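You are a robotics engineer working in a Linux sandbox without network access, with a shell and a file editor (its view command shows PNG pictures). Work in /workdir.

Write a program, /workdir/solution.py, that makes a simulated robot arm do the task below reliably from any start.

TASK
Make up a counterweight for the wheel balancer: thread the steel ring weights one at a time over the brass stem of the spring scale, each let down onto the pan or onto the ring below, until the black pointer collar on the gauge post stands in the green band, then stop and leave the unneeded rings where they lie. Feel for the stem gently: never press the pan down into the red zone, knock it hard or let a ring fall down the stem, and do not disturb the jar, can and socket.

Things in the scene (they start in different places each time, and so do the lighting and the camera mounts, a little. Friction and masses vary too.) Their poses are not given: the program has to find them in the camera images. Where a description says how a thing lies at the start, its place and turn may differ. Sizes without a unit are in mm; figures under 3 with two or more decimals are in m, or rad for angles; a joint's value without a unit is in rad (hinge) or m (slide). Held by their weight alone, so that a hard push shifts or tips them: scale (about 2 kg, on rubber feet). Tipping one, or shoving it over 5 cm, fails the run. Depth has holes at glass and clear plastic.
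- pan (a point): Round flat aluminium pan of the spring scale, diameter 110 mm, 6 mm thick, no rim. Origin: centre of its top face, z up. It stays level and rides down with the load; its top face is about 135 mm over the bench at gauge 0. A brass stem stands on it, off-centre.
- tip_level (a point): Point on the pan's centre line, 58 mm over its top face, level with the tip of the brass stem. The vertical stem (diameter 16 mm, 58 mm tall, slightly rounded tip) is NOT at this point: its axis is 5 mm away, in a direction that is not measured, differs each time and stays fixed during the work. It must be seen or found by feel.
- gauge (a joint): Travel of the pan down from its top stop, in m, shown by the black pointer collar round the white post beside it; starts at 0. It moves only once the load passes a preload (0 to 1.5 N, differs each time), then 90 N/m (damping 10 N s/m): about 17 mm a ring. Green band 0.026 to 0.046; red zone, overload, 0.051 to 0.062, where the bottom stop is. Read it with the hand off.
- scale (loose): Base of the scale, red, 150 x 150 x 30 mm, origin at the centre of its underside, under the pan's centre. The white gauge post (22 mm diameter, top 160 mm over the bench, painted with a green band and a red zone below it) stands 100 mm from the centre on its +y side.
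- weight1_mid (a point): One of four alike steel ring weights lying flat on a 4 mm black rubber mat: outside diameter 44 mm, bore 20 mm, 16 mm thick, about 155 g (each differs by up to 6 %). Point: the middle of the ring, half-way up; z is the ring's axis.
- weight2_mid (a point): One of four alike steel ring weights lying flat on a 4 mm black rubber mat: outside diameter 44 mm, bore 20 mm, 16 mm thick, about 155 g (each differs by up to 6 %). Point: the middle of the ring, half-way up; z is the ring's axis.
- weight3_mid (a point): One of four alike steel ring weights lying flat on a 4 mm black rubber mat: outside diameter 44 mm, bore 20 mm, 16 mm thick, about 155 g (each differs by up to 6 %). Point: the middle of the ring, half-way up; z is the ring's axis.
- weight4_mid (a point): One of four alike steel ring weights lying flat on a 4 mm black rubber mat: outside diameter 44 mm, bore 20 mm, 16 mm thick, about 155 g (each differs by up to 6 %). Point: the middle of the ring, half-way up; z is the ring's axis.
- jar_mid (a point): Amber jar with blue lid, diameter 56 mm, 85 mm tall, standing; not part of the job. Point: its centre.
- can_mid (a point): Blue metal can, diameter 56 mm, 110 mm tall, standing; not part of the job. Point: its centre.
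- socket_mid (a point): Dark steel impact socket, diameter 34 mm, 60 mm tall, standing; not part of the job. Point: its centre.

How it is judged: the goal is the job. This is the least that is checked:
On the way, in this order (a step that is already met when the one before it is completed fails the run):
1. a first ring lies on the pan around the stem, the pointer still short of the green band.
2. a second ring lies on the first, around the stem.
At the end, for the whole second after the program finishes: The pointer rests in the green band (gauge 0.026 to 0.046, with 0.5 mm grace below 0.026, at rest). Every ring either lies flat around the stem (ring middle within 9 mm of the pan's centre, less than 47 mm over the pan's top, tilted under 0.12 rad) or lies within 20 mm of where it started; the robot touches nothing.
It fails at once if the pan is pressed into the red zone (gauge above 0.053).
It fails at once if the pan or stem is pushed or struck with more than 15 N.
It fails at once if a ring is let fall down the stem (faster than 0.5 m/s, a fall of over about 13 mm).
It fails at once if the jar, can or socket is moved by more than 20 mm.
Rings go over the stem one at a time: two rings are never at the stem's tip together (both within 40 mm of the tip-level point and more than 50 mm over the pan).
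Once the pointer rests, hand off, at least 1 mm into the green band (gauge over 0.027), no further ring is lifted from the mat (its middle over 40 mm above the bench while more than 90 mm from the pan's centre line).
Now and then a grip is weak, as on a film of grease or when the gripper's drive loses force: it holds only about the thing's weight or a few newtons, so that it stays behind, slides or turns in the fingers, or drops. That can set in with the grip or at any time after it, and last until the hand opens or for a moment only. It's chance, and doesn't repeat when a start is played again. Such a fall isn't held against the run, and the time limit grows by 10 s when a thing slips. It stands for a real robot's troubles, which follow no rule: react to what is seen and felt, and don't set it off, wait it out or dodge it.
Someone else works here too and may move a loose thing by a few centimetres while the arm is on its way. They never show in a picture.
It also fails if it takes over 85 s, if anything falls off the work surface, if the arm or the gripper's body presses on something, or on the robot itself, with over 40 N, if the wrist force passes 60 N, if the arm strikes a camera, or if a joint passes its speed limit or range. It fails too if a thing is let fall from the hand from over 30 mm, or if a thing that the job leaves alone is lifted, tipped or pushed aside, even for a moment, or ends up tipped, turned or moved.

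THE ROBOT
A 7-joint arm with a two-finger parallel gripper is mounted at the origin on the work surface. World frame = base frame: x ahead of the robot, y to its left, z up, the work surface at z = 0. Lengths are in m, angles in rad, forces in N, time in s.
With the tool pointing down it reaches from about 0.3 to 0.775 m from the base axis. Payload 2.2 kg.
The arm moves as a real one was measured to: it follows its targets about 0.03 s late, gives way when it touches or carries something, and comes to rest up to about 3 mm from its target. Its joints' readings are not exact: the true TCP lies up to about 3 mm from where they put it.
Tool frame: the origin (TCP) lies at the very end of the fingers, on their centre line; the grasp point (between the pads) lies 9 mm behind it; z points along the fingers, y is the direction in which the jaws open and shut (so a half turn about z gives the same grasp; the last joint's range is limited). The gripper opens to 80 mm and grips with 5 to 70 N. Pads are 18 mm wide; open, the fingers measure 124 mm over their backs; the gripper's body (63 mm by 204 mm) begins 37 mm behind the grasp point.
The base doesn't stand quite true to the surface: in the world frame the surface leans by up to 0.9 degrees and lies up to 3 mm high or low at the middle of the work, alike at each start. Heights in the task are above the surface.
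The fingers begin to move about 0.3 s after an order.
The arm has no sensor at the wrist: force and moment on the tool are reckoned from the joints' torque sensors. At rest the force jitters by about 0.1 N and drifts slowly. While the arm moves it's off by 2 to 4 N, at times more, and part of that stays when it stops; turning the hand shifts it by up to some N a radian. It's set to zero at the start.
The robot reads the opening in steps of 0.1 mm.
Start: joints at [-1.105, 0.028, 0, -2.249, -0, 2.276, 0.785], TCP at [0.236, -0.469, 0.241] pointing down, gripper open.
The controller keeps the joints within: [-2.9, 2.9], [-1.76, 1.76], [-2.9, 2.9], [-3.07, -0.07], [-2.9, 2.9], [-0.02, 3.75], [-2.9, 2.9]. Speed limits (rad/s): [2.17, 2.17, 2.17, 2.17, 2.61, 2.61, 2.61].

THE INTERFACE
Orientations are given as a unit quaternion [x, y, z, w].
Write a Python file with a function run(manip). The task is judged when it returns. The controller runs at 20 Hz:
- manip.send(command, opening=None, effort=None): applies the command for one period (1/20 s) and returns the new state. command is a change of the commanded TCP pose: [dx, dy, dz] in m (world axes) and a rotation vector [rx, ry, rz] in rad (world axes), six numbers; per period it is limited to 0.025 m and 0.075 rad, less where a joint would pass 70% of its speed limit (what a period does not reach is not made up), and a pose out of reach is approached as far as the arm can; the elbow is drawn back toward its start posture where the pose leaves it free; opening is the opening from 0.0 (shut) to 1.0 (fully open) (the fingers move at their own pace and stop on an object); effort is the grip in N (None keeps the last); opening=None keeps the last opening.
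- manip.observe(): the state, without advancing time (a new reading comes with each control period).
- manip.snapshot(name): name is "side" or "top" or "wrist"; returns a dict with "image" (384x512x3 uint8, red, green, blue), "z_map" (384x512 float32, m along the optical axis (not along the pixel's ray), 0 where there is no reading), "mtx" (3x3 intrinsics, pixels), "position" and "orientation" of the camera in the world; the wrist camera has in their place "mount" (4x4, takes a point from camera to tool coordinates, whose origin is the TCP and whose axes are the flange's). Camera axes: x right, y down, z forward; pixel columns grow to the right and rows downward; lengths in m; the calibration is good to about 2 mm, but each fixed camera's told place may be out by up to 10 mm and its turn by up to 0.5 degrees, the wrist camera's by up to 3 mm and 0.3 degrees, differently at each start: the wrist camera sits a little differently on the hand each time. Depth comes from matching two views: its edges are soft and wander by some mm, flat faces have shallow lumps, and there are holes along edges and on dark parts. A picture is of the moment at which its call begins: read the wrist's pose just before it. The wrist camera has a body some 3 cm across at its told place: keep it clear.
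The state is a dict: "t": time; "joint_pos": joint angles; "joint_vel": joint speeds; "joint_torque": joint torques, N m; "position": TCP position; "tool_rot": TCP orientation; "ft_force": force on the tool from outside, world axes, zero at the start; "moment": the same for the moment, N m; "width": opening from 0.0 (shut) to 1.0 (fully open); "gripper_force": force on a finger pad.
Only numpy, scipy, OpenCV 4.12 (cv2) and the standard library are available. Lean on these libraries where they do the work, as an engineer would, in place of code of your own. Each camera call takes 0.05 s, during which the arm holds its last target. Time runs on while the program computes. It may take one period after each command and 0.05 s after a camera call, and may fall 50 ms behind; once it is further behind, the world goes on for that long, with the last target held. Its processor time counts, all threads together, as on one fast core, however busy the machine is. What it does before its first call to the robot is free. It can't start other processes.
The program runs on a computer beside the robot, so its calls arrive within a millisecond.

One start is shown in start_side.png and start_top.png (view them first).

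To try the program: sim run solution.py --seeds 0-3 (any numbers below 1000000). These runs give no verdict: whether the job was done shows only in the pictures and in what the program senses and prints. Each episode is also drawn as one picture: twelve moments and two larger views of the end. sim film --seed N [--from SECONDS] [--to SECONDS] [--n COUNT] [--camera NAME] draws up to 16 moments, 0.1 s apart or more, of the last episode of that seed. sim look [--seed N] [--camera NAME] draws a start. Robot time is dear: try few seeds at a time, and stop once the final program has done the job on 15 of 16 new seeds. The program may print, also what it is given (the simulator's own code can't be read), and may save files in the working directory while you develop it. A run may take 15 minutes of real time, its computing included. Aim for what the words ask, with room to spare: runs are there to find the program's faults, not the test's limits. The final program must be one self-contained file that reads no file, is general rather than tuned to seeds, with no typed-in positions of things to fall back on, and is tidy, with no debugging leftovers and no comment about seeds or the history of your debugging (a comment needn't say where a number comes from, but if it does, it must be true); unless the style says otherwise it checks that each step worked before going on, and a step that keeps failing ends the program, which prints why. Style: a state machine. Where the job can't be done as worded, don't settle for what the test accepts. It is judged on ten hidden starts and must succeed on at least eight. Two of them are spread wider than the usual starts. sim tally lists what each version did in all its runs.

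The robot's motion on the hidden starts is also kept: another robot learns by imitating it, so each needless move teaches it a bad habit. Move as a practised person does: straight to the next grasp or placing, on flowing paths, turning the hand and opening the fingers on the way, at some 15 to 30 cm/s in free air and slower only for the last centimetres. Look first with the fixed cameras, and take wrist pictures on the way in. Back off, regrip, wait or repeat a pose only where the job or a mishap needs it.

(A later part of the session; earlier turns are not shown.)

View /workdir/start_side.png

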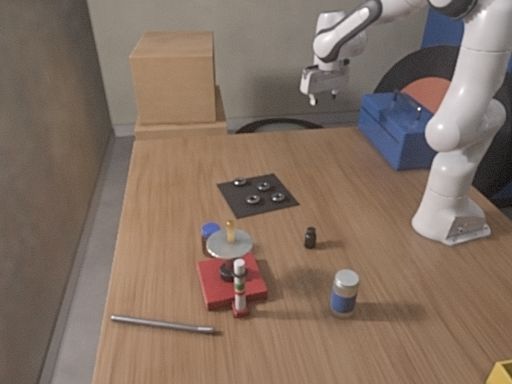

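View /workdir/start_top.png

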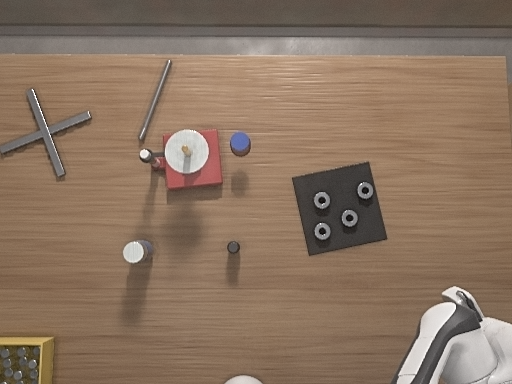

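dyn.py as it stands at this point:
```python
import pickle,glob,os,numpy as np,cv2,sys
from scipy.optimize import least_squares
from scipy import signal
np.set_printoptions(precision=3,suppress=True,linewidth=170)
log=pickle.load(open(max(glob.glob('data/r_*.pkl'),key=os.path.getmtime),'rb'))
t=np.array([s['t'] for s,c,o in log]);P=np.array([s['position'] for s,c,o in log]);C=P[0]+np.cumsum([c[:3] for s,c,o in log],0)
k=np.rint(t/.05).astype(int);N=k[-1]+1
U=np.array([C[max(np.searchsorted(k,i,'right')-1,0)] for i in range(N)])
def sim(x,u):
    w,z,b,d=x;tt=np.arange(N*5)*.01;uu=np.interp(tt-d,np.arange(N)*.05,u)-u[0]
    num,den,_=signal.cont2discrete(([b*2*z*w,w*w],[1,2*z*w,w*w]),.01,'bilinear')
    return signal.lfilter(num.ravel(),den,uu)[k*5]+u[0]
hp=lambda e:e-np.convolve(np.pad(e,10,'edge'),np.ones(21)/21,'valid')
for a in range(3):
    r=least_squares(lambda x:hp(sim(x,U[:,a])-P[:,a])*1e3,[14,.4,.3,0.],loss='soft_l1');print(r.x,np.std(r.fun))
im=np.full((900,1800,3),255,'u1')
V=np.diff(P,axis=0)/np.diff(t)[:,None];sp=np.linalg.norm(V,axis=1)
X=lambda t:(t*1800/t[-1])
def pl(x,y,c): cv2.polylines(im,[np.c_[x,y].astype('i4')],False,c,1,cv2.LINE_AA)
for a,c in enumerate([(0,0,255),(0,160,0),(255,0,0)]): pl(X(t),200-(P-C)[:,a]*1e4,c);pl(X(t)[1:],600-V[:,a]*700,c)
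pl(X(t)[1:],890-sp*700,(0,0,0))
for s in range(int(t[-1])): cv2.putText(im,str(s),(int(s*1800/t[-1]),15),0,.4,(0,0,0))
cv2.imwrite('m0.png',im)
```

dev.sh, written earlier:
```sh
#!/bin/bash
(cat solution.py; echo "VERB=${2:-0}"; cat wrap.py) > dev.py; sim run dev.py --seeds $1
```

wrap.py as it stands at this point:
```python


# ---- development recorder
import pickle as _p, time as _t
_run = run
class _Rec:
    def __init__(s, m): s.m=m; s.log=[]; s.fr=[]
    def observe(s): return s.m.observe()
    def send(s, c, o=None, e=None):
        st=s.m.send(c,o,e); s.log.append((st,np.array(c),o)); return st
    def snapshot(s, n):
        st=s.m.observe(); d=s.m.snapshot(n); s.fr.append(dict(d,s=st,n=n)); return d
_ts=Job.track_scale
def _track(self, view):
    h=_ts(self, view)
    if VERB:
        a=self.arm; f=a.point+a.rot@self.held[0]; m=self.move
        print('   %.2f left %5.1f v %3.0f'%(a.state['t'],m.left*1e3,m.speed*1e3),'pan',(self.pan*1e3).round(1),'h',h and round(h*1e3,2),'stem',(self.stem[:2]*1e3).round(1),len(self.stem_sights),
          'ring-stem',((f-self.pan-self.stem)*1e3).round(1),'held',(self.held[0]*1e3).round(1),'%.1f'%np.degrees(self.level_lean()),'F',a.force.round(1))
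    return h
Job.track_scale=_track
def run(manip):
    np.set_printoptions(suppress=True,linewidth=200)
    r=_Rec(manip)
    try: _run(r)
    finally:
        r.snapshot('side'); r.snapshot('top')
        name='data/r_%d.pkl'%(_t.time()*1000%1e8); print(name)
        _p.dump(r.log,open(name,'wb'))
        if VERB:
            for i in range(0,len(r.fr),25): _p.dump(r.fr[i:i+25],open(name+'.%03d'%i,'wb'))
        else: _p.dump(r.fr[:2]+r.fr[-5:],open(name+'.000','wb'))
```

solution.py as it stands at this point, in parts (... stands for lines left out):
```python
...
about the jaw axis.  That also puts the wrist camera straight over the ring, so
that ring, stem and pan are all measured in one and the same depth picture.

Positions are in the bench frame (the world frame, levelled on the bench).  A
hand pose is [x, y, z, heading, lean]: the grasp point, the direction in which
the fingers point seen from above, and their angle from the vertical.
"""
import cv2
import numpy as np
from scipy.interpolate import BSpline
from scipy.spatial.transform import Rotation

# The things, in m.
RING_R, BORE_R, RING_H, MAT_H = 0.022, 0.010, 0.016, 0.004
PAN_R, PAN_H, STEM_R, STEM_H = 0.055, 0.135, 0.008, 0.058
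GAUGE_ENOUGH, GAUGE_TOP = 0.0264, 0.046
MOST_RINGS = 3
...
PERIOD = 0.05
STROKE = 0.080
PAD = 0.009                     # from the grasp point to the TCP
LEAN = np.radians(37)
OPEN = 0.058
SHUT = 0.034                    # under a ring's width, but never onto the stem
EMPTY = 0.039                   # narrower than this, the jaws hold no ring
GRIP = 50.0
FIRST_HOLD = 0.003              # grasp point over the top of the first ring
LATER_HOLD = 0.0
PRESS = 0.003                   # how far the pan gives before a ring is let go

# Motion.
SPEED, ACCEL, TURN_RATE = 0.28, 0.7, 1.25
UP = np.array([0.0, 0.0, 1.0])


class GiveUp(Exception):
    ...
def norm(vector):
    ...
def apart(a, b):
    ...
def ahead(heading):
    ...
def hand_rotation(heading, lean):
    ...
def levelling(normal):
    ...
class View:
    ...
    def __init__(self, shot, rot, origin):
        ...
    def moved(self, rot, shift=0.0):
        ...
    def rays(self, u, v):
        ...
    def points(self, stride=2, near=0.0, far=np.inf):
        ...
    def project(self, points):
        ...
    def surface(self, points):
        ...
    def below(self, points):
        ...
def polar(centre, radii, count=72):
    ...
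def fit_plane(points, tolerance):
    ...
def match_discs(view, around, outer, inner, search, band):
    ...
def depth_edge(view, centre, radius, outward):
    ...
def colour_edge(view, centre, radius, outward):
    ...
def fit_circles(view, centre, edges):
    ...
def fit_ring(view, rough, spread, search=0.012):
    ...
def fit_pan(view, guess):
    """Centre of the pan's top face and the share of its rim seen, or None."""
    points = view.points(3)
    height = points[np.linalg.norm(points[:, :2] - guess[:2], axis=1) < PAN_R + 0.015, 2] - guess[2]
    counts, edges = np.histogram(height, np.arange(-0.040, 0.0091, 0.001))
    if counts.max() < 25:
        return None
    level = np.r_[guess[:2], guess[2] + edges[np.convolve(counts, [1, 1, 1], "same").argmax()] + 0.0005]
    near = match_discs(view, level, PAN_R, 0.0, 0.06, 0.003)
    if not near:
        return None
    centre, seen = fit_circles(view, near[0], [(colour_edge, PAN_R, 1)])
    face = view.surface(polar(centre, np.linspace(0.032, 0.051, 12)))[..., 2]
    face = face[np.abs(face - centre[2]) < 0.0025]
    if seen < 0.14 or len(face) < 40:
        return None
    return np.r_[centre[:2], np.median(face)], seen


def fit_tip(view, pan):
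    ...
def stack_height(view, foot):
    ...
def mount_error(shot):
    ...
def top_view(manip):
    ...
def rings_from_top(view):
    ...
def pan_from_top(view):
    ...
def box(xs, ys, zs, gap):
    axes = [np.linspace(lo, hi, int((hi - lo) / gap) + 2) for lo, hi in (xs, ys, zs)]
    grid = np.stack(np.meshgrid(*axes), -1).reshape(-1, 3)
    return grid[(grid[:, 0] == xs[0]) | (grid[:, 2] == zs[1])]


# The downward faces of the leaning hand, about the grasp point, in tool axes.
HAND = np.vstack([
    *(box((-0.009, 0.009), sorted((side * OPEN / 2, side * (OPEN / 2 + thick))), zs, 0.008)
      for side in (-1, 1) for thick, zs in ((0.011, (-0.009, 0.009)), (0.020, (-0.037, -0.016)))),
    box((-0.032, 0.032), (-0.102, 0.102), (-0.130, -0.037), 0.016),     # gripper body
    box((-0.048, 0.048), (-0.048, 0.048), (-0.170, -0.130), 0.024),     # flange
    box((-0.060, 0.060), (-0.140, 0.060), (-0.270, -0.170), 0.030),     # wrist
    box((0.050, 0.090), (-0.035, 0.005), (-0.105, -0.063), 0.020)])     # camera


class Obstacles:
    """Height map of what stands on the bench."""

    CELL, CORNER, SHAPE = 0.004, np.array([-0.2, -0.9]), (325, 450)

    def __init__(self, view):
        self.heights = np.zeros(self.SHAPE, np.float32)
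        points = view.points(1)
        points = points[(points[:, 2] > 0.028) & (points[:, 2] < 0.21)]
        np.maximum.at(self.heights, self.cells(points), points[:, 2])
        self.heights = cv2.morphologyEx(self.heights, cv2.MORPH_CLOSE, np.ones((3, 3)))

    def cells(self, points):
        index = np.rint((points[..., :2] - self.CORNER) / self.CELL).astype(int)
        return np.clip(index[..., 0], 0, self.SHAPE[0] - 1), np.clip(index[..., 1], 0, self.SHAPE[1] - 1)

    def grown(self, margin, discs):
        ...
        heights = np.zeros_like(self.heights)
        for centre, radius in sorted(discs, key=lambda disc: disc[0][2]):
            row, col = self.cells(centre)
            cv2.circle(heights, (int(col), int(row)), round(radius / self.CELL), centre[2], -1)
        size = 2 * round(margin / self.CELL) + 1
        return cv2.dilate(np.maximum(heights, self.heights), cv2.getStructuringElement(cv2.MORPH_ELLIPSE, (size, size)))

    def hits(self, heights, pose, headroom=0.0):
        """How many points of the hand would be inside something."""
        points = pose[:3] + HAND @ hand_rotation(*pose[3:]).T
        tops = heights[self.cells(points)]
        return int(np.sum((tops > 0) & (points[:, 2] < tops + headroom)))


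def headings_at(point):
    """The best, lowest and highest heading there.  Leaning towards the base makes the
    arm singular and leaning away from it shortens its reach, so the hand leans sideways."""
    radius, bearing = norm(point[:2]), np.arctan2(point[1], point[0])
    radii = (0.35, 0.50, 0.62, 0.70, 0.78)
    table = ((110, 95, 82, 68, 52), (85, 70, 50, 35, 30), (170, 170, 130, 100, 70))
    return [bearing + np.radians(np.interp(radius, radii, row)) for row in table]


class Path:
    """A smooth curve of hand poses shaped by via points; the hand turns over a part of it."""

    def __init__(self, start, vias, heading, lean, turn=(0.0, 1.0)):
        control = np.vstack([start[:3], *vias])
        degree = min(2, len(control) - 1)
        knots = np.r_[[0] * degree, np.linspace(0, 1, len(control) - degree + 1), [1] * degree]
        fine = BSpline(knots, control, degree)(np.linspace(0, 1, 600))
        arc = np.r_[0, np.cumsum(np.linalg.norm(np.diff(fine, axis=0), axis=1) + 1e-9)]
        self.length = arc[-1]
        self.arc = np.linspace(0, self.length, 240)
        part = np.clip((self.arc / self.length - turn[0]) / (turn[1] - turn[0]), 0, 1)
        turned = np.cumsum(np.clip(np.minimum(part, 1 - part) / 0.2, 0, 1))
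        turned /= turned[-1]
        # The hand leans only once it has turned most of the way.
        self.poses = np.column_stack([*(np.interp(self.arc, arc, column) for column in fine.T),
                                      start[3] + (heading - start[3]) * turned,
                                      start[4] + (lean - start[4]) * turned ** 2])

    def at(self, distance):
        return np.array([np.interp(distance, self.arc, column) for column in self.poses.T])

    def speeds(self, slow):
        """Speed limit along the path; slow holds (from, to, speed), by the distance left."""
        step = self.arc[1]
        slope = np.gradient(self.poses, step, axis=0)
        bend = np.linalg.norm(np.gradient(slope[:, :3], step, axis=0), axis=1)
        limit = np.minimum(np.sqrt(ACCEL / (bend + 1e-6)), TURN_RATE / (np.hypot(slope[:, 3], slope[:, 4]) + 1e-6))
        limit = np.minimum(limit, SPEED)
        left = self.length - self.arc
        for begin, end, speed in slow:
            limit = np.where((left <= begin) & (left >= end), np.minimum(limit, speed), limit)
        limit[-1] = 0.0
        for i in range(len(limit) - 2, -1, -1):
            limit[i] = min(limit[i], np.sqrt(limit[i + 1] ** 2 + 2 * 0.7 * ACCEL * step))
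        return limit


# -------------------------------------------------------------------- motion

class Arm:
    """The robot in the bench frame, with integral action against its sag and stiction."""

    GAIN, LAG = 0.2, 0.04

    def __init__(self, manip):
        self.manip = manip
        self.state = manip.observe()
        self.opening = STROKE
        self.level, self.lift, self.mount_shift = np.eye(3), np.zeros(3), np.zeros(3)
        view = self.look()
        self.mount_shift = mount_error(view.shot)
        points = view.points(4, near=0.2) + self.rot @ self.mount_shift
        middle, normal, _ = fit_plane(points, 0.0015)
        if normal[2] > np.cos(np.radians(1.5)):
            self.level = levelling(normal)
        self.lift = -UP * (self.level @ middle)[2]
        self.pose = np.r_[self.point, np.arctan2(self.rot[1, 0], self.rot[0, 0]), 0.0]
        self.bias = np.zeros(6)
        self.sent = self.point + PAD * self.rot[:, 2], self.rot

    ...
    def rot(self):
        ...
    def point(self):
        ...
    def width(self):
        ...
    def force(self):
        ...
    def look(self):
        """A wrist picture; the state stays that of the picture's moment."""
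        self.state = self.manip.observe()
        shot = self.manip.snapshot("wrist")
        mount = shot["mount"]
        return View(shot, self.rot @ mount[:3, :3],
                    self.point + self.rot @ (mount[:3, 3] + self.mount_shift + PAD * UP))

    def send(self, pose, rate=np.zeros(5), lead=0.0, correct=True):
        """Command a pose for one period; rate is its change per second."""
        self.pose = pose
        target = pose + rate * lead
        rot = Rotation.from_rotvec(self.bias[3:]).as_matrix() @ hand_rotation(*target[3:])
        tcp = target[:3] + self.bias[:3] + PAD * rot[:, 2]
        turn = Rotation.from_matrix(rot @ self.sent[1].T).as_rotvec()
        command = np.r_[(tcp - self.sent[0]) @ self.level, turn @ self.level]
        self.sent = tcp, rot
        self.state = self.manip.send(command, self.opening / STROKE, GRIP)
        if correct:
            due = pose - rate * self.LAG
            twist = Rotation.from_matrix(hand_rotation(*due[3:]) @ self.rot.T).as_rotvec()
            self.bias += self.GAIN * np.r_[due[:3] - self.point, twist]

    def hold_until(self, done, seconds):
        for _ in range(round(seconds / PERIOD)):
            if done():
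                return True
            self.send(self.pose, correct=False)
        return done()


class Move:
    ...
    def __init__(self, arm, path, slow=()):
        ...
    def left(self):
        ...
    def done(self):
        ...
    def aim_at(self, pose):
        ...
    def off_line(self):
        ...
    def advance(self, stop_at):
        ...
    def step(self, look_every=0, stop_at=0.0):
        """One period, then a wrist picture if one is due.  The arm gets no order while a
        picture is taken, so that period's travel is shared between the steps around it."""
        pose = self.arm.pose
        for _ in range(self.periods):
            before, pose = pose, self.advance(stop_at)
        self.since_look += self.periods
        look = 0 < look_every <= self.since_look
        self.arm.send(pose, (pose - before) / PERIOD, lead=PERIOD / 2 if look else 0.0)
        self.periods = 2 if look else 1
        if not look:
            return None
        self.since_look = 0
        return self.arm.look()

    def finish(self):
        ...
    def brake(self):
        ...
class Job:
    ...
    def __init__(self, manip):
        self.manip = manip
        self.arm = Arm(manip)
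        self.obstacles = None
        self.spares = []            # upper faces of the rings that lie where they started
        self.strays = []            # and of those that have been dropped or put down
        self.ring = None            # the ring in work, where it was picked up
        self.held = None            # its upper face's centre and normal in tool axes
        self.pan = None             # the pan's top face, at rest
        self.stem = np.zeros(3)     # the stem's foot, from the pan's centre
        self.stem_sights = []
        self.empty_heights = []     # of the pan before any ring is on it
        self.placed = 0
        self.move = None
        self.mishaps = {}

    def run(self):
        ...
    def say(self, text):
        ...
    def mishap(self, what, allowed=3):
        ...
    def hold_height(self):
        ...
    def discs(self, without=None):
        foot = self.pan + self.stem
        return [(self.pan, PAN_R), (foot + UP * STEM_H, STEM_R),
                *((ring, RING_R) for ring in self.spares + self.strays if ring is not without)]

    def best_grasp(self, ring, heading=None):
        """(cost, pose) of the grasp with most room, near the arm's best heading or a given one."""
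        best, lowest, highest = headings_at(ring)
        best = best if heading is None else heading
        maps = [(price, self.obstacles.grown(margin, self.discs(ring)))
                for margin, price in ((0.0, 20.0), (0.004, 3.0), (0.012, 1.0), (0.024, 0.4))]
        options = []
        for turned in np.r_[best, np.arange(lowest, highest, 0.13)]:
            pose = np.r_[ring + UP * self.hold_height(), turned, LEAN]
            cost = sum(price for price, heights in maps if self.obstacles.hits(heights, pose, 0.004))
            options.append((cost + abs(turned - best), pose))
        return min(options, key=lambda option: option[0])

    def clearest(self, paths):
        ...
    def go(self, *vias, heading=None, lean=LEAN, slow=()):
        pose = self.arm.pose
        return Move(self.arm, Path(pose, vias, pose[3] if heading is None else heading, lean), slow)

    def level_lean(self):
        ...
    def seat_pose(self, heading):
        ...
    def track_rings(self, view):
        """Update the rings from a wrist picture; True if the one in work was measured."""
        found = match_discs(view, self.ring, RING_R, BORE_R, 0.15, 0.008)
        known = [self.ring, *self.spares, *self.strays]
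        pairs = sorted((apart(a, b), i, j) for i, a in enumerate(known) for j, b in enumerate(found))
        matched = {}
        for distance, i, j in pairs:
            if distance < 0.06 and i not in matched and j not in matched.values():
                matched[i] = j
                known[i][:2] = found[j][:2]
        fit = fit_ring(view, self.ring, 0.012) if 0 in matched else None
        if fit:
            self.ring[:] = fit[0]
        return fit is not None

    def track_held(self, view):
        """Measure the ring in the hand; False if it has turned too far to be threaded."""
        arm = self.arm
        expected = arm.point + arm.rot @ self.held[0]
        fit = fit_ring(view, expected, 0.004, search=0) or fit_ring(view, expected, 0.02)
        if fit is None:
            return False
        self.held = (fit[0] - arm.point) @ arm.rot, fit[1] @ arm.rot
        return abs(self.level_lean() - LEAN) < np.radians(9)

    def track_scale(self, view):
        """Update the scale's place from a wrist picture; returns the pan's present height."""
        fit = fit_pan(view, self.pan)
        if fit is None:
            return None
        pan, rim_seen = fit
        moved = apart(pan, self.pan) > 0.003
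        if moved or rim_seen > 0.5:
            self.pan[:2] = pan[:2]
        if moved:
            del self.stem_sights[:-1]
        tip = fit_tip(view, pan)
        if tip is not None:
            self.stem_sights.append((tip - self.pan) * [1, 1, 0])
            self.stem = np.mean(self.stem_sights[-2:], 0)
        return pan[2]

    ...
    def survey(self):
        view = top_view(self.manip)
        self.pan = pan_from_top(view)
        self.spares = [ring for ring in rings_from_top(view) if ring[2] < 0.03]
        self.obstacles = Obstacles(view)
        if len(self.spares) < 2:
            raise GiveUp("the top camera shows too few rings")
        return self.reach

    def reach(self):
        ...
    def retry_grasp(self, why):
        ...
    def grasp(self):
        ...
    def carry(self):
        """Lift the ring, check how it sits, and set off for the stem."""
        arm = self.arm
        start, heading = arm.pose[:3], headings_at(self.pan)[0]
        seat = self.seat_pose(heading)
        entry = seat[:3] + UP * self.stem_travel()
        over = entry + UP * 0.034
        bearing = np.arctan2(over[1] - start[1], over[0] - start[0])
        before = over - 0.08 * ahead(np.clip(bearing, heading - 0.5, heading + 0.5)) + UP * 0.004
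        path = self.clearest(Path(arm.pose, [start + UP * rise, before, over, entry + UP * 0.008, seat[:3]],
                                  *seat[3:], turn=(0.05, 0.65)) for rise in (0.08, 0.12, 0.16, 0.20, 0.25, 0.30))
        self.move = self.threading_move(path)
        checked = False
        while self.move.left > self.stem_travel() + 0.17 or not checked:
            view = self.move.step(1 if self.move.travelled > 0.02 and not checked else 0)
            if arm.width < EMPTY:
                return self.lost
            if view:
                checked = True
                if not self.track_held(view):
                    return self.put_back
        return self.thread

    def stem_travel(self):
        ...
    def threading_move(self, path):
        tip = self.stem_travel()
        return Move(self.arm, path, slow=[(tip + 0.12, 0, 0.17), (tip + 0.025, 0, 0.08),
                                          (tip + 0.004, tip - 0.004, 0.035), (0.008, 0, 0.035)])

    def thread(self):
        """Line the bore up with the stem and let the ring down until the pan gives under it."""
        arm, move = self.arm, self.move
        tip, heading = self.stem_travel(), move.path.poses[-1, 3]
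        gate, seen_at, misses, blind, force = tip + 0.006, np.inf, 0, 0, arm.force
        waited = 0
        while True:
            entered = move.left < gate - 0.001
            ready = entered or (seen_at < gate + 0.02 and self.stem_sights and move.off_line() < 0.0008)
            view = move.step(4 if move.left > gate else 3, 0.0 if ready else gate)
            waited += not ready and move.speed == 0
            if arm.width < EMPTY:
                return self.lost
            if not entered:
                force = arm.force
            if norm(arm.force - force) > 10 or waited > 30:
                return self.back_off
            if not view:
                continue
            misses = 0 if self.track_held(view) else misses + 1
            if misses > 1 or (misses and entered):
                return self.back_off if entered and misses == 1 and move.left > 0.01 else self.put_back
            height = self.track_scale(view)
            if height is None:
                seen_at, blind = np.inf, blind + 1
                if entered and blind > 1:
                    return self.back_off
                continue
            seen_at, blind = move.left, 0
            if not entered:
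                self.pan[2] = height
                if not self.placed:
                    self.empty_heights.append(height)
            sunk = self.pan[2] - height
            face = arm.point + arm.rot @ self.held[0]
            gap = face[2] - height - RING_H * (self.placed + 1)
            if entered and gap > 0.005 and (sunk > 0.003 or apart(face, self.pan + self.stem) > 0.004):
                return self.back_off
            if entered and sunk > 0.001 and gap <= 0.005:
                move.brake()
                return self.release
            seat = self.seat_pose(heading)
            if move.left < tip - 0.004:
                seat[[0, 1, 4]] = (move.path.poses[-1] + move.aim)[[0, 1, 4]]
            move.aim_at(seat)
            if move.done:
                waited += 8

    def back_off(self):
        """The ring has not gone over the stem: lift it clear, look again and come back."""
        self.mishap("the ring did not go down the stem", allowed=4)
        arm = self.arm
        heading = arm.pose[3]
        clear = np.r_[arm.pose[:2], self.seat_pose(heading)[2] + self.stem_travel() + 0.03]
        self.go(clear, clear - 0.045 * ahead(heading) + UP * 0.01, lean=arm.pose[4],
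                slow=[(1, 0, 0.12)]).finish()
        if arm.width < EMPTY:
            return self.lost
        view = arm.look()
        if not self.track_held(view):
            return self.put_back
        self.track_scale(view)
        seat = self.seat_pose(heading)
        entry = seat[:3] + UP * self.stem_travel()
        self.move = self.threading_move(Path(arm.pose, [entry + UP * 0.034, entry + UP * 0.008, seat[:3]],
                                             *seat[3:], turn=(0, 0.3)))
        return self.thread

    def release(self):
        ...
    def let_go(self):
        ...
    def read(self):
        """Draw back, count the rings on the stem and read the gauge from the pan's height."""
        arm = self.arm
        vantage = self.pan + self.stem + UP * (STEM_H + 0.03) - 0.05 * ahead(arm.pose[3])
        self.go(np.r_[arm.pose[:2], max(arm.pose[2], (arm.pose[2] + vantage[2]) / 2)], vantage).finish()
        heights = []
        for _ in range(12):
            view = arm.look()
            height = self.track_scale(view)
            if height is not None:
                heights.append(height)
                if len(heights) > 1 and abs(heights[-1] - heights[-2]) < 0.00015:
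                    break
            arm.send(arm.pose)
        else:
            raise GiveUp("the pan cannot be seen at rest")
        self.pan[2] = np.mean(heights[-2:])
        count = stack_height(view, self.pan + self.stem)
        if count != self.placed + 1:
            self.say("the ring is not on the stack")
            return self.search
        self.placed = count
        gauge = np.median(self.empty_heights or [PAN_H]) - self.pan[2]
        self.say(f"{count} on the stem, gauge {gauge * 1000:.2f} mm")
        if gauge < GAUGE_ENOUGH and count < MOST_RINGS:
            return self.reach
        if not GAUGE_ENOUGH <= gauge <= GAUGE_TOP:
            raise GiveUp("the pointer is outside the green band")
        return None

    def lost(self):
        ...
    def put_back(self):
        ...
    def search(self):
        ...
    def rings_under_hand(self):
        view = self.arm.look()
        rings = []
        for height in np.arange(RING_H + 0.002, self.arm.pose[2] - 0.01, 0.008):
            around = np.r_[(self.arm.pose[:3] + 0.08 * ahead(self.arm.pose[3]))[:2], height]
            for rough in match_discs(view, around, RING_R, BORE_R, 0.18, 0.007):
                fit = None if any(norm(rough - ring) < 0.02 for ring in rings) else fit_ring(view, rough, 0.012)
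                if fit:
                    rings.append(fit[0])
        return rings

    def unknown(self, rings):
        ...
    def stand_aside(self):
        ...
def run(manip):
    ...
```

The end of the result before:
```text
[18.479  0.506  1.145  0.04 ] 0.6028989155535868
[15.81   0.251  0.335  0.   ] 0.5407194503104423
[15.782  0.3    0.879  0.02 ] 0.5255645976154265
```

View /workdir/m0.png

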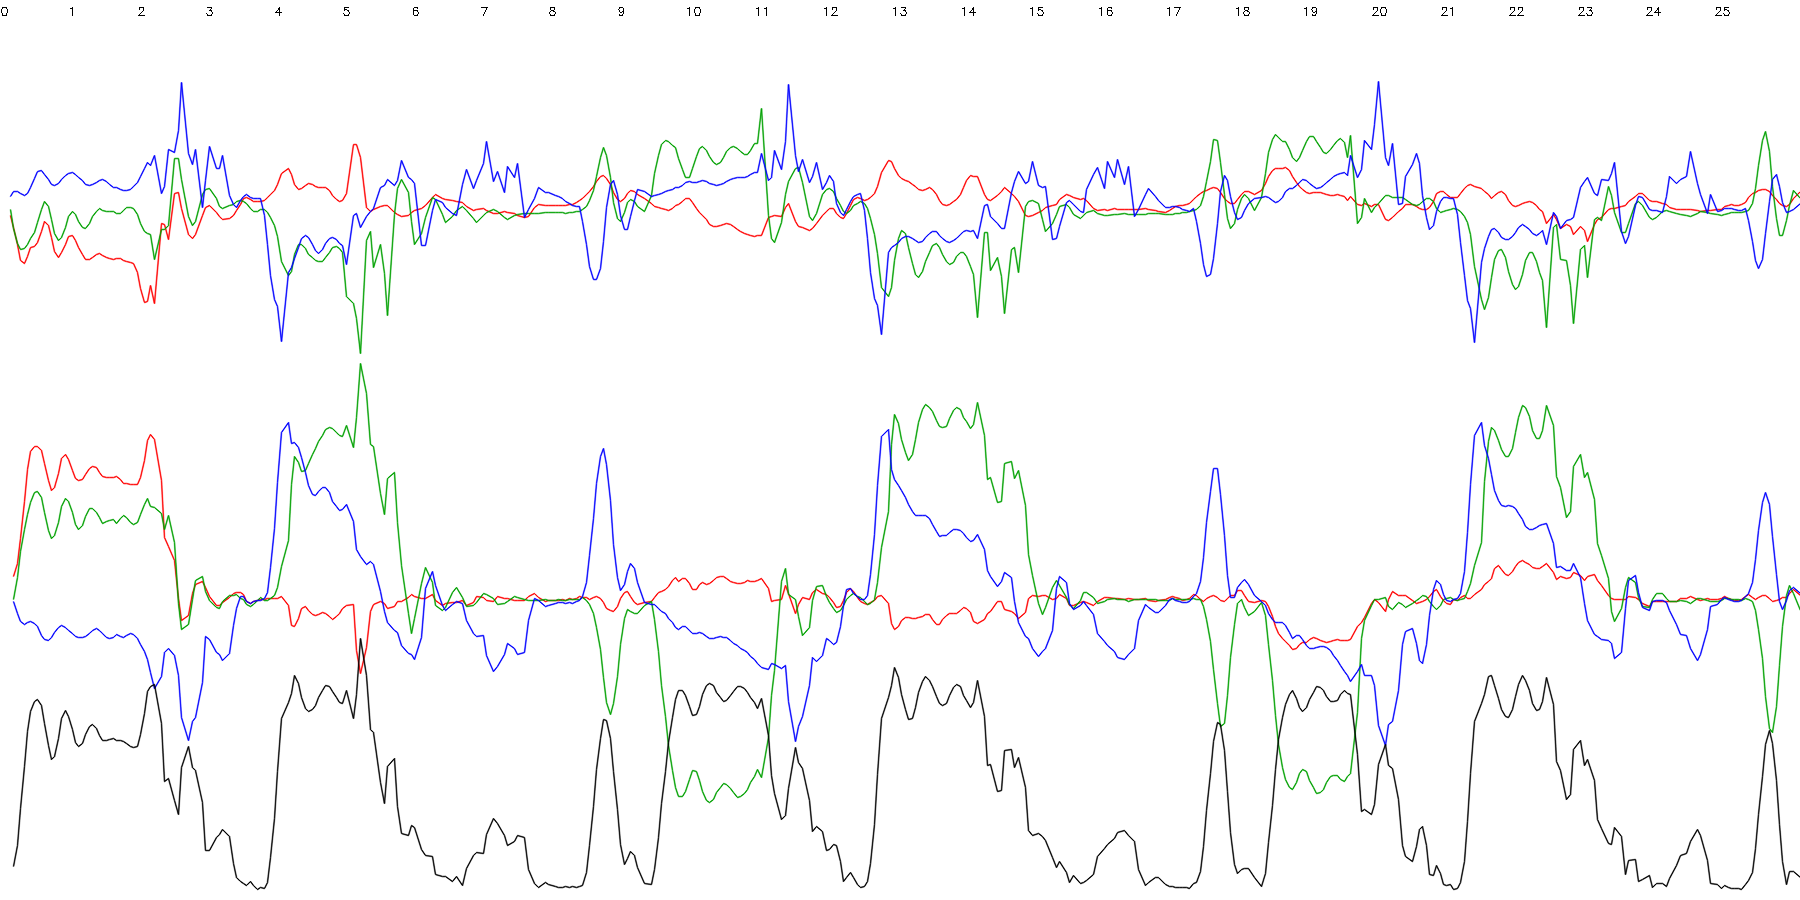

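```bash
cd /workdir; python3 - <<'E'
s=open('solution.py').read()
def rep(a,b):
    global s
    assert s.count(a)==1,(s.count(a),a)
    s=s.replace(a,b)
rep("import cv2\n","from collections import deque\n\nimport cv2\n")
rep("PRESS = 0.003 ","PRESS = 0.004 ")
# shaper
rep('''    """The robot in the bench frame, with integral action against its sag and stiction."""

    GAIN, LAG = 0.2, 0.04
''','''    """The robot in the bench frame, with integral action against its sag and stiction.

    The arm sways at about 2.5 Hz.  A part of each order is therefore held back for half
    a swing, and so cancels the sway that the rest of it starts.
    """

    GAIN, LAG = 0.2, 0.03
    HELD_BACK, HALF_SWING = 0.36, 4
''')
rep("""        self.bias = np.zeros(6)
""","""        self.bias = np.zeros(6)
        self.orders = deque([np.r_[self.pose, self.bias]] * (self.HALF_SWING + 2), self.HALF_SWING + 2)
""")
a=s.index("    def send(self, pose, rate");b=s.index("    def hold_until")
s=s[:a]+'''    def queue(self, pose):
        """Note the pose wanted for one period."""
        self.pose = pose
        self.orders.append(np.r_[pose, self.bias])

    def send(self, lead=0.0, correct=True):
        """Command the latest pose, or what it will be after lead seconds."""
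        orders = np.array(self.orders)
        before, now = (1 - self.HELD_BACK) * orders[-2:] + self.HELD_BACK * orders[:2]
        pose, bias, rate = now[:5], now[5:], (now - before)[:5] / PERIOD
        target = pose + rate * lead
        rot = Rotation.from_rotvec(bias[3:]).as_matrix() @ hand_rotation(*target[3:])
        tcp = target[:3] + bias[:3] + PAD * rot[:, 2]
        turn = Rotation.from_matrix(rot @ self.sent[1].T).as_rotvec()
        command = np.r_[(tcp - self.sent[0]) @ self.level, turn @ self.level]
        self.sent = tcp, rot
        self.state = self.manip.send(command, self.opening / STROKE, GRIP)
        if correct:
            due = pose - rate * self.LAG
            twist = Rotation.from_matrix(hand_rotation(*due[3:]) @ self.rot.T).as_rotvec()
            self.bias += self.GAIN * np.r_[due[:3] - self.point, twist]

    def hold(self):
        self.queue(self.pose)
        self.send(correct=False)

'''+s[b:]
rep("            self.send(self.pose, correct=False)\n","            self.hold()\n")
rep("""        pose = self.arm.pose
        for _ in range(self.periods):
            before, pose = pose, self.advance(stop_at)
""","""        for _ in range(self.periods):
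            self.arm.queue(self.advance(stop_at))
""")
rep("self.arm.send(pose, (pose - before) / PERIOD, lead=","self.arm.send(lead=")
rep("            arm.send(arm.pose)\n","            arm.queue(arm.pose)\n            arm.hold()\n")
# pan level
rep("""    points = view.points(3)
    height = points[np.linalg.norm(points[:, :2] - guess[:2], axis=1) < PAN_R + 0.015, 2] - guess[2]
    counts, edges = np.histogram(height, np.arange(-0.040, 0.0091, 0.001))
""","""    points = view.points(3, near=0.122)     # beyond the fingers and what they hold
    heights = points[np.linalg.norm(points[:, :2] - guess[:2], axis=1) < PAN_R + 0.015, 2]
    counts, edges = np.histogram(heights, PAN_H + np.arange(-0.065, 0.0125, 0.001))
""")
rep("np.r_[guess[:2], guess[2] + edges","np.r_[guess[:2], edges")
# zero of gauge
rep("""        tip = fit_tip(view, pan)
""","""        if rim_seen > 0.45 and not self.pan_loaded:
            self.empty_heights.append(pan[2])
        tip = fit_tip(view, pan)
""")
rep("""                self.pan[2] = height
                if not self.placed:
                    self.empty_heights.append(height)
""","""                self.pan[2] = height
""")
rep("""        self.placed = 0
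""","""        self.placed = 0
""")
rep("if rim_seen > 0.45 and not self.pan_loaded:","if rim_seen > 0.45 and carrying and not self.placed:")
rep("def track_scale(self, view):","def track_scale(self, view, carrying=True):")
rep("""            height = self.track_scale(view)
            if height is not None:
                heights""","""            height = self.track_scale(view, carrying=False)
            if height is not None:
                heights""")
# approach geometry
rep("over = entry + UP * 0.034","over = entry + UP * 0.044")
rep("heading + 0.5)) + UP * 0.004","heading + 0.5))")
rep("before, over, entry + UP * 0.008,","before, over, entry + UP * 0.010,")
rep("[entry + UP * 0.034, entry + UP * 0.008, seat[:3]]","[entry + UP * 0.04, entry + UP * 0.010, seat[:3]]")
rep("(tip + 0.025, 0, 0.08),","(tip + 0.035, 0, 0.075),")
rep("tip + 0.006, np.inf","tip + 0.004, np.inf")
rep("move.off_line() < 0.0008","move.off_line() < 0.0011")
# obstacles
rep('''    CELL, CORNER, SHAPE = 0.004, np.array([-0.2, -0.9]), (325, 450)

    def __init__(self, view):
        self.heights = np.zeros(self.SHAPE, np.float32)
        points = view.points(1)
        points = points[(points[:, 2] > 0.028) & (points[:, 2] < 0.21)]
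''','''    CELL, SHAPE = 0.004, (325, 450)

    def __init__(self, view, pan):
        """The pan is left out, since it moves."""
        self.corner = np.array([-0.2, -0.9])
        self.heights = np.zeros(self.SHAPE, np.float32)
        points = view.points(1)
        points = points[(points[:, 2] > 0.026) & (points[:, 2] < 0.21)]
        points = points[np.linalg.norm(points[:, :2] - pan[:2], axis=1) > PAN_R + 0.012]
''')
rep("self.CORNER","self.corner")
rep("Obstacles(view)","Obstacles(view, self.pan)")
rep('''    def hits(self, heights, pose, headroom=0.0):
        """How many points of the hand would be inside something."""''','''    def hits(self, heights, pose, headroom, floor=0.0):
        """How many points of the hand would be inside something that is higher than the floor."""''')
rep("(tops > 0) &","(tops > floor) &")
rep("""            cost = sum(price for price, heights in maps if self.obstacles.hits(heights, pose, 0.004))
""","""            cost = sum(price for price, heights in maps if self.obstacles.hits(heights, pose, 0.004, ring[2] - 0.007))
""")
rep("(foot + UP * STEM_H, STEM_R),\n","(foot + UP * STEM_H, STEM_R), (foot + UP * RING_H * self.placed, RING_R),\n")
a=s.index("        matched = {}\n");b=s.index("        fit = fit_ring(view, self.ring, 0.012)")
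s=s[:a]+'''        matched = {}
        for distance, i, j in pairs:
            if distance < 0.06 and i not in matched and j not in matched.values():
                matched[i] = j
        if len(matched) > 1 and not self.registered:
            self.register([(found[j] - known[i])[:2] for i, j in matched.items()])
        for i, j in matched.items():
            known[i][:2] = found[j][:2]
'''+s[b:]
rep('''    def track_held(self, view):''','''    def register(self, offsets):
        """Shift all that the top camera saw by the offset that two rings agree on."""
        gap, offset = min(((norm(a - b), (a + b) / 2) for a, b in combinations(offsets, 2)), key=lambda pair: pair[0])
        if gap < 0.008:
            self.registered = True
            self.obstacles.corner += offset
            for point in (self.ring, *self.spares, *([] if self.stem_sights else [self.pan])):
                point[:2] += offset

    def track_held(self, view):''')
rep("from collections import deque\n","from collections import deque\nfrom itertools import combinations\n")
rep("        self.obstacles = None\n","        self.obstacles = None\n        self.registered = False     # whether the top camera's error has been taken out\n")
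rep("""        view = self.arm.look()
        rings = []
""","""        view = self.arm.look()
        self.pan[2] = self.track_scale(view, carrying=False) or self.pan[2]
        rings = []
""")
open('solution.py','w').write(s)
w=open('wrap.py').read()
w=w.replace("_track(self, view):","_track(self, view, **k):").replace("_ts(self, view)","_ts(self, view, **k)").replace("    if VERB:\n        a=self","    if VERB and self.held and self.move:\n        a=self")
open('wrap.py','w').write(w)
E
rm data/r_*; ./dev.sh 4 1; python3 dyn.py
```

View /workdir/m0.png

```text
seed 4: ran (18.95 s, 0.1 s of it while the program computed)
  peaks (forces smoothed over 0.04 s; joint_speed as a share of its limit): {'wrist_N': 3.96, 'joint_speed': 0.54}
  printed:
      0.0 s  survey
      0.0 s  reach
      4.0 s  grasp
      4.3 s  carry
      5.6 s  thread
       5.65 left 207.9 v 246 pan [575.8 279.4 135. ] h 135.67 stem [-2.8 -5.3] 1 ring-stem [ -40.6 -114.    86.1] held [-2.3 -0.5  3.2] 37.3 F [ 5.1 -1.1 -3. ]
       5.85 left 169.8 v 170 pan [576.1 279.6 135.7] h 135.98 stem [-2.7 -5.2] 2 ring-stem [-26.  -82.  102.2] held [-2.3 -0.6  3.2] 37.3 F [ 6.8  0.  -2.6]
       6.05 left 135.8 v 170 pan [576.  279.7 136. ] h 136.05 stem [-2.5 -5. ] 3 ring-stem [-14.9 -55.3 114.4] held [-2.4 -0.6  3.1] 37.4 F [ 7.5  0.3 -1.9]
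       6.25 left 104.7 v 128 pan [576.  279.7 136. ] h 136.16 stem [-2.5 -5. ] 3 ring-stem [ -6.4 -23.6 115.5] held [-2.3 -0.6  3.2] 37.4 F [7.  1.5 1.1]
       6.45 left  88.1 v  75 pan [576.  279.7 136.2] h 136.32 stem [-2.3 -4.6] 4 ring-stem [ -1.1  -4.1 105.1] held [-2.3 -0.5  3.2] 37.2 F [ 7.2  4.5 -1.2]
       6.65 left  73.1 v  75 pan [576.  279.7 136.3] h 136.38 stem [-2.1 -4.3] 5 ring-stem [ 0.5 -1.8 92.3] held [-2.3 -0.6  3.2] 37.3 F [ 7.4  1.  -0.2]
       6.85 left  66.0 v   0 pan [576.  279.7 136.4] h 136.52 stem [-2.1 -4.2] 6 ring-stem [ 0.7 -1.3 80.1] held [-2.4 -0.5  3.2] 37.4 F [ 7.8  2.4 -1.5]
       7.00 left  64.3 v  35 pan [576.  279.7 136.5] h 136.47 stem [-2.2 -4.2] 7 ring-stem [ 0.6 -0.5 78.3] held [-2.3 -0.5  3.2] 37.4 F [ 7.8  1.2 -0.6]
       7.15 left  59.0 v  35 pan [576.  279.7 136.5] h 136.47 stem [-2.4 -4.1] 8 ring-stem [ 0.3 -0.5 75.1] held [-2.4 -0.5  3.2] 37.3 F [ 7.9  1.8 -0.6]
       7.30 left  50.1 v  75 pan [576.  279.7 136.5] h 136.46 stem [-2.5 -4.1] 9 ring-stem [ 0.1 -0.3 69.1] held [-2.3 -0.6  3.2] 37.3 F [8.7 2.9 0.6]
       7.45 left  38.8 v  75 pan [576.  279.7 136.5] h 136.5 stem [-2.5 -4.1] 9 ring-stem [-0.2 -0.1 57.8] held [-2.3 -0.5  3.2] 37.3 F [ 6.5  2.2 -1.5]
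       7.60 left  27.6 v  75 pan [576.  279.7 136.5] h 136.53 stem [-2.5 -4.1] 9 ring-stem [ 0.4 -0.1 46.8] held [-2.5 -0.1  3.1] 37.6 F [ 7.1  2.9 -1.7]
       7.75 left  16.3 v  75 pan [576.  279.7 136.5] h 136.6 stem [-2.6 -4. ] 10 ring-stem [ 0.6 -0.2 35.7] held [-2.5  0.   3.1] 37.3 F [ 7.8  4.2 -0.9]
       7.90 left   7.0 v  40 pan [576.  279.7 136.5] h 136.71 stem [-2.6 -3.9] 11 ring-stem [ 0.6 -0.3 24.8] held [-2.5  0.1  3.1] 37.3 F [ 6.9  3.5 -1. ]
       8.05 left   1.7 v  35 pan [576.  279.7 136.5] h 136.66 stem [-2.7 -3.8] 12 ring-stem [ 0.4 -0.5 17.3] held [-2.5 -0.   3.1] 37.2 F [ 7.3  3.6 -1.4]
       8.20 left   0.1 v   8 pan [576.  279.7 136.5] h 133.81 stem [-2.7 -3.8] 13 ring-stem [ 0.6 -0.4 13.8] held [-2.4  0.1  3.1] 37.7 F [ 8.   3.9 -1.3]
      8.3 s  release
      8.7 s  read
       9.55 left   0.1 v   0 pan [575.9 279.8 136.5] h 125.35 stem [-2.4 -4.2] 14 ring-stem [ 11.6 -46.1  81.6] held [-2.4  0.1  3.1] 37.7 F [7.4 2.7 0.6]
       9.65 left   0.1 v   0 pan [575.9 279.8 136.5] h 125.36 stem [-2.  -4.7] 15 ring-stem [ 11.5 -45.9  81.9] held [-2.4  0.1  3.1] 37.7 F [7.6 2.  0.3]
      9.7 s  1 on the stem, gauge 10.66 mm
      9.7 s  reach
     12.1 s  grasp
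     12.3 s  carry
     13.6 s  thread
       13.60 left 200.3 v 262 pan [575.7 279.7 125.4] h 124.78 stem [-2.  -4.7] 15 ring-stem [ -18.3 -137.9   82.3] held [-0.5 -0.6  0.7] 37.5 F [ 7.2 -0.2 -1.9]
       13.80 left 159.9 v 170 pan [575.9 279.8 124.8] h 124.94 stem [-2.2 -4.9] 16 ring-stem [-13.3 -97.1 102.3] held [-0.5 -0.6  0.7] 37.6 F [ 8.   0.4 -3.5]
       14.00 left 125.9 v 170 pan [575.9 279.8 124.9] h 125.06 stem [-2.3 -5. ] 17 ring-stem [ -9.1 -63.1 114.5] held [-0.6 -0.5  0.7] 37.5 F [8.5 1.  0.1]
       14.20 left  93.0 v 148 pan [575.8 279.8 125.1] h 125.25 stem [-2.3 -5. ] 17 ring-stem [ -4.4 -29.6 115.9] held [-0.6 -0.5  0.7] 37.5 F [ 7.2  1.  -0.8]
       14.40 left  74.5 v  75 pan [575.8 279.8 125.3] h 125.42 stem [-2.1 -4.6] 18 ring-stem [ -1.1  -5.8 107.5] held [-0.5 -0.5  0.7] 37.4 F [ 7.1  3.2 -1.5]
       14.60 left  59.5 v  75 pan [575.8 279.8 125.4] h 125.45 stem [-2.1 -4.4] 19 ring-stem [ 0.8 -1.9 94. ] held [-0.5 -0.4  0.7] 37.5 F [ 8.   1.3 -0. ]
       14.80 left  50.0 v   1 pan [575.8 279.8 125.5] h 125.64 stem [-2.5 -4.2] 20 ring-stem [ 1.2 -1.7 81.3] held [-0.6 -0.6  0.7] 37.5 F [ 7.7  1.6 -0.6]
       14.95 left  50.0 v   0 pan [575.8 279.8 125.6] h 125.57 stem [-2.8 -4.2] 21 ring-stem [ 1.2 -0.8 78.2] held [-0.5 -0.5  0.8] 37.5 F [ 7.6  1.7 -1.7]
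       15.10 left  48.3 v  35 pan [575.8 279.8 125.6] h 125.6 stem [-2.8 -4.2] 22 ring-stem [ 0.9 -0.2 77.9] held [-0.5 -0.5  0.7] 37.5 F [ 7.7  0.8 -1.3]
       15.25 left  43.0 v  35 pan [575.8 279.8 125.6] h 125.58 stem [-2.8 -4.1] 23 ring-stem [-0.  -0.4 75.4] held [-0.6 -0.5  0.7] 37.4 F [ 7.8  2.1 -2.3]
       15.40 left  32.9 v  75 pan [575.8 279.8 125.6] h 125.54 stem [-2.6 -4.1] 24 ring-stem [-0.4 -0.2 68.7] held [-0.5 -0.5  0.8] 37.3 F [5.3 2.9 0.8]
       15.55 left  21.6 v  75 pan [575.8 279.8 125.6] h 125.66 stem [-2.6 -4.1] 24 ring-stem [-0.6 -0.3 56.1] held [-0.7 -0.6  0.6] 37.4 F [7.7 1.3 0. ]
       15.70 left  10.4 v  75 pan [575.8 279.8 125.6] h 125.7 stem [-2.6 -4.1] 24 ring-stem [ 0.1 -0.2 45.5] held [-0.7  0.   0.6] 37.5 F [6.2 3.1 0.1]
       15.85 left   4.1 v  35 pan [575.8 279.8 125.6] h 125.76 stem [-2.5 -4. ] 25 ring-stem [-0.1 -0.3 35.8] held [-0.8  0.1  0.6] 37.5 F [6.3 2.3 0.3]
       16.00 left   0.7 v   9 pan [575.8 279.8 125.6] h 124.25 stem [-2.5 -3.9] 26 ring-stem [ 0.1 -0.3 31.2] held [-0.7  0.1  0.6] 37.6 F [ 7.   3.1 -2.1]
     16.1 s  release
     16.5 s  read
       17.30 left   0.7 v   0 pan [575.9 279.8 125.6] h 108.39 stem [-2.3 -4.2] 27 ring-stem [ 11.  -46.2  85. ] held [-0.7  0.1  0.6] 37.6 F [ 6.6  2.9 -0.2]
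       17.40 left   0.7 v   0 pan [575.9 279.8 125.6] h 108.39 stem [-2.1 -4.6] 28 ring-stem [ 11.  -46.2  85.2] held [-0.7  0.1  0.6] 37.6 F [ 7.4  3.5 -0.3]
     17.4 s  2 on the stem, gauge 27.62 mm
    done: the pointer rests in the green band
    data/r_19919145.pkl
seed 4 drawn, picture: /workdir/pics/film_13_4.png
1 run
[17.889  0.247  0.093  0.002] 0.5454635656087039
[16.265  0.256 -0.513 -0.026] 0.3441751346555519
[15.41   0.2    0.632  0.014] 0.41211315371255175
```

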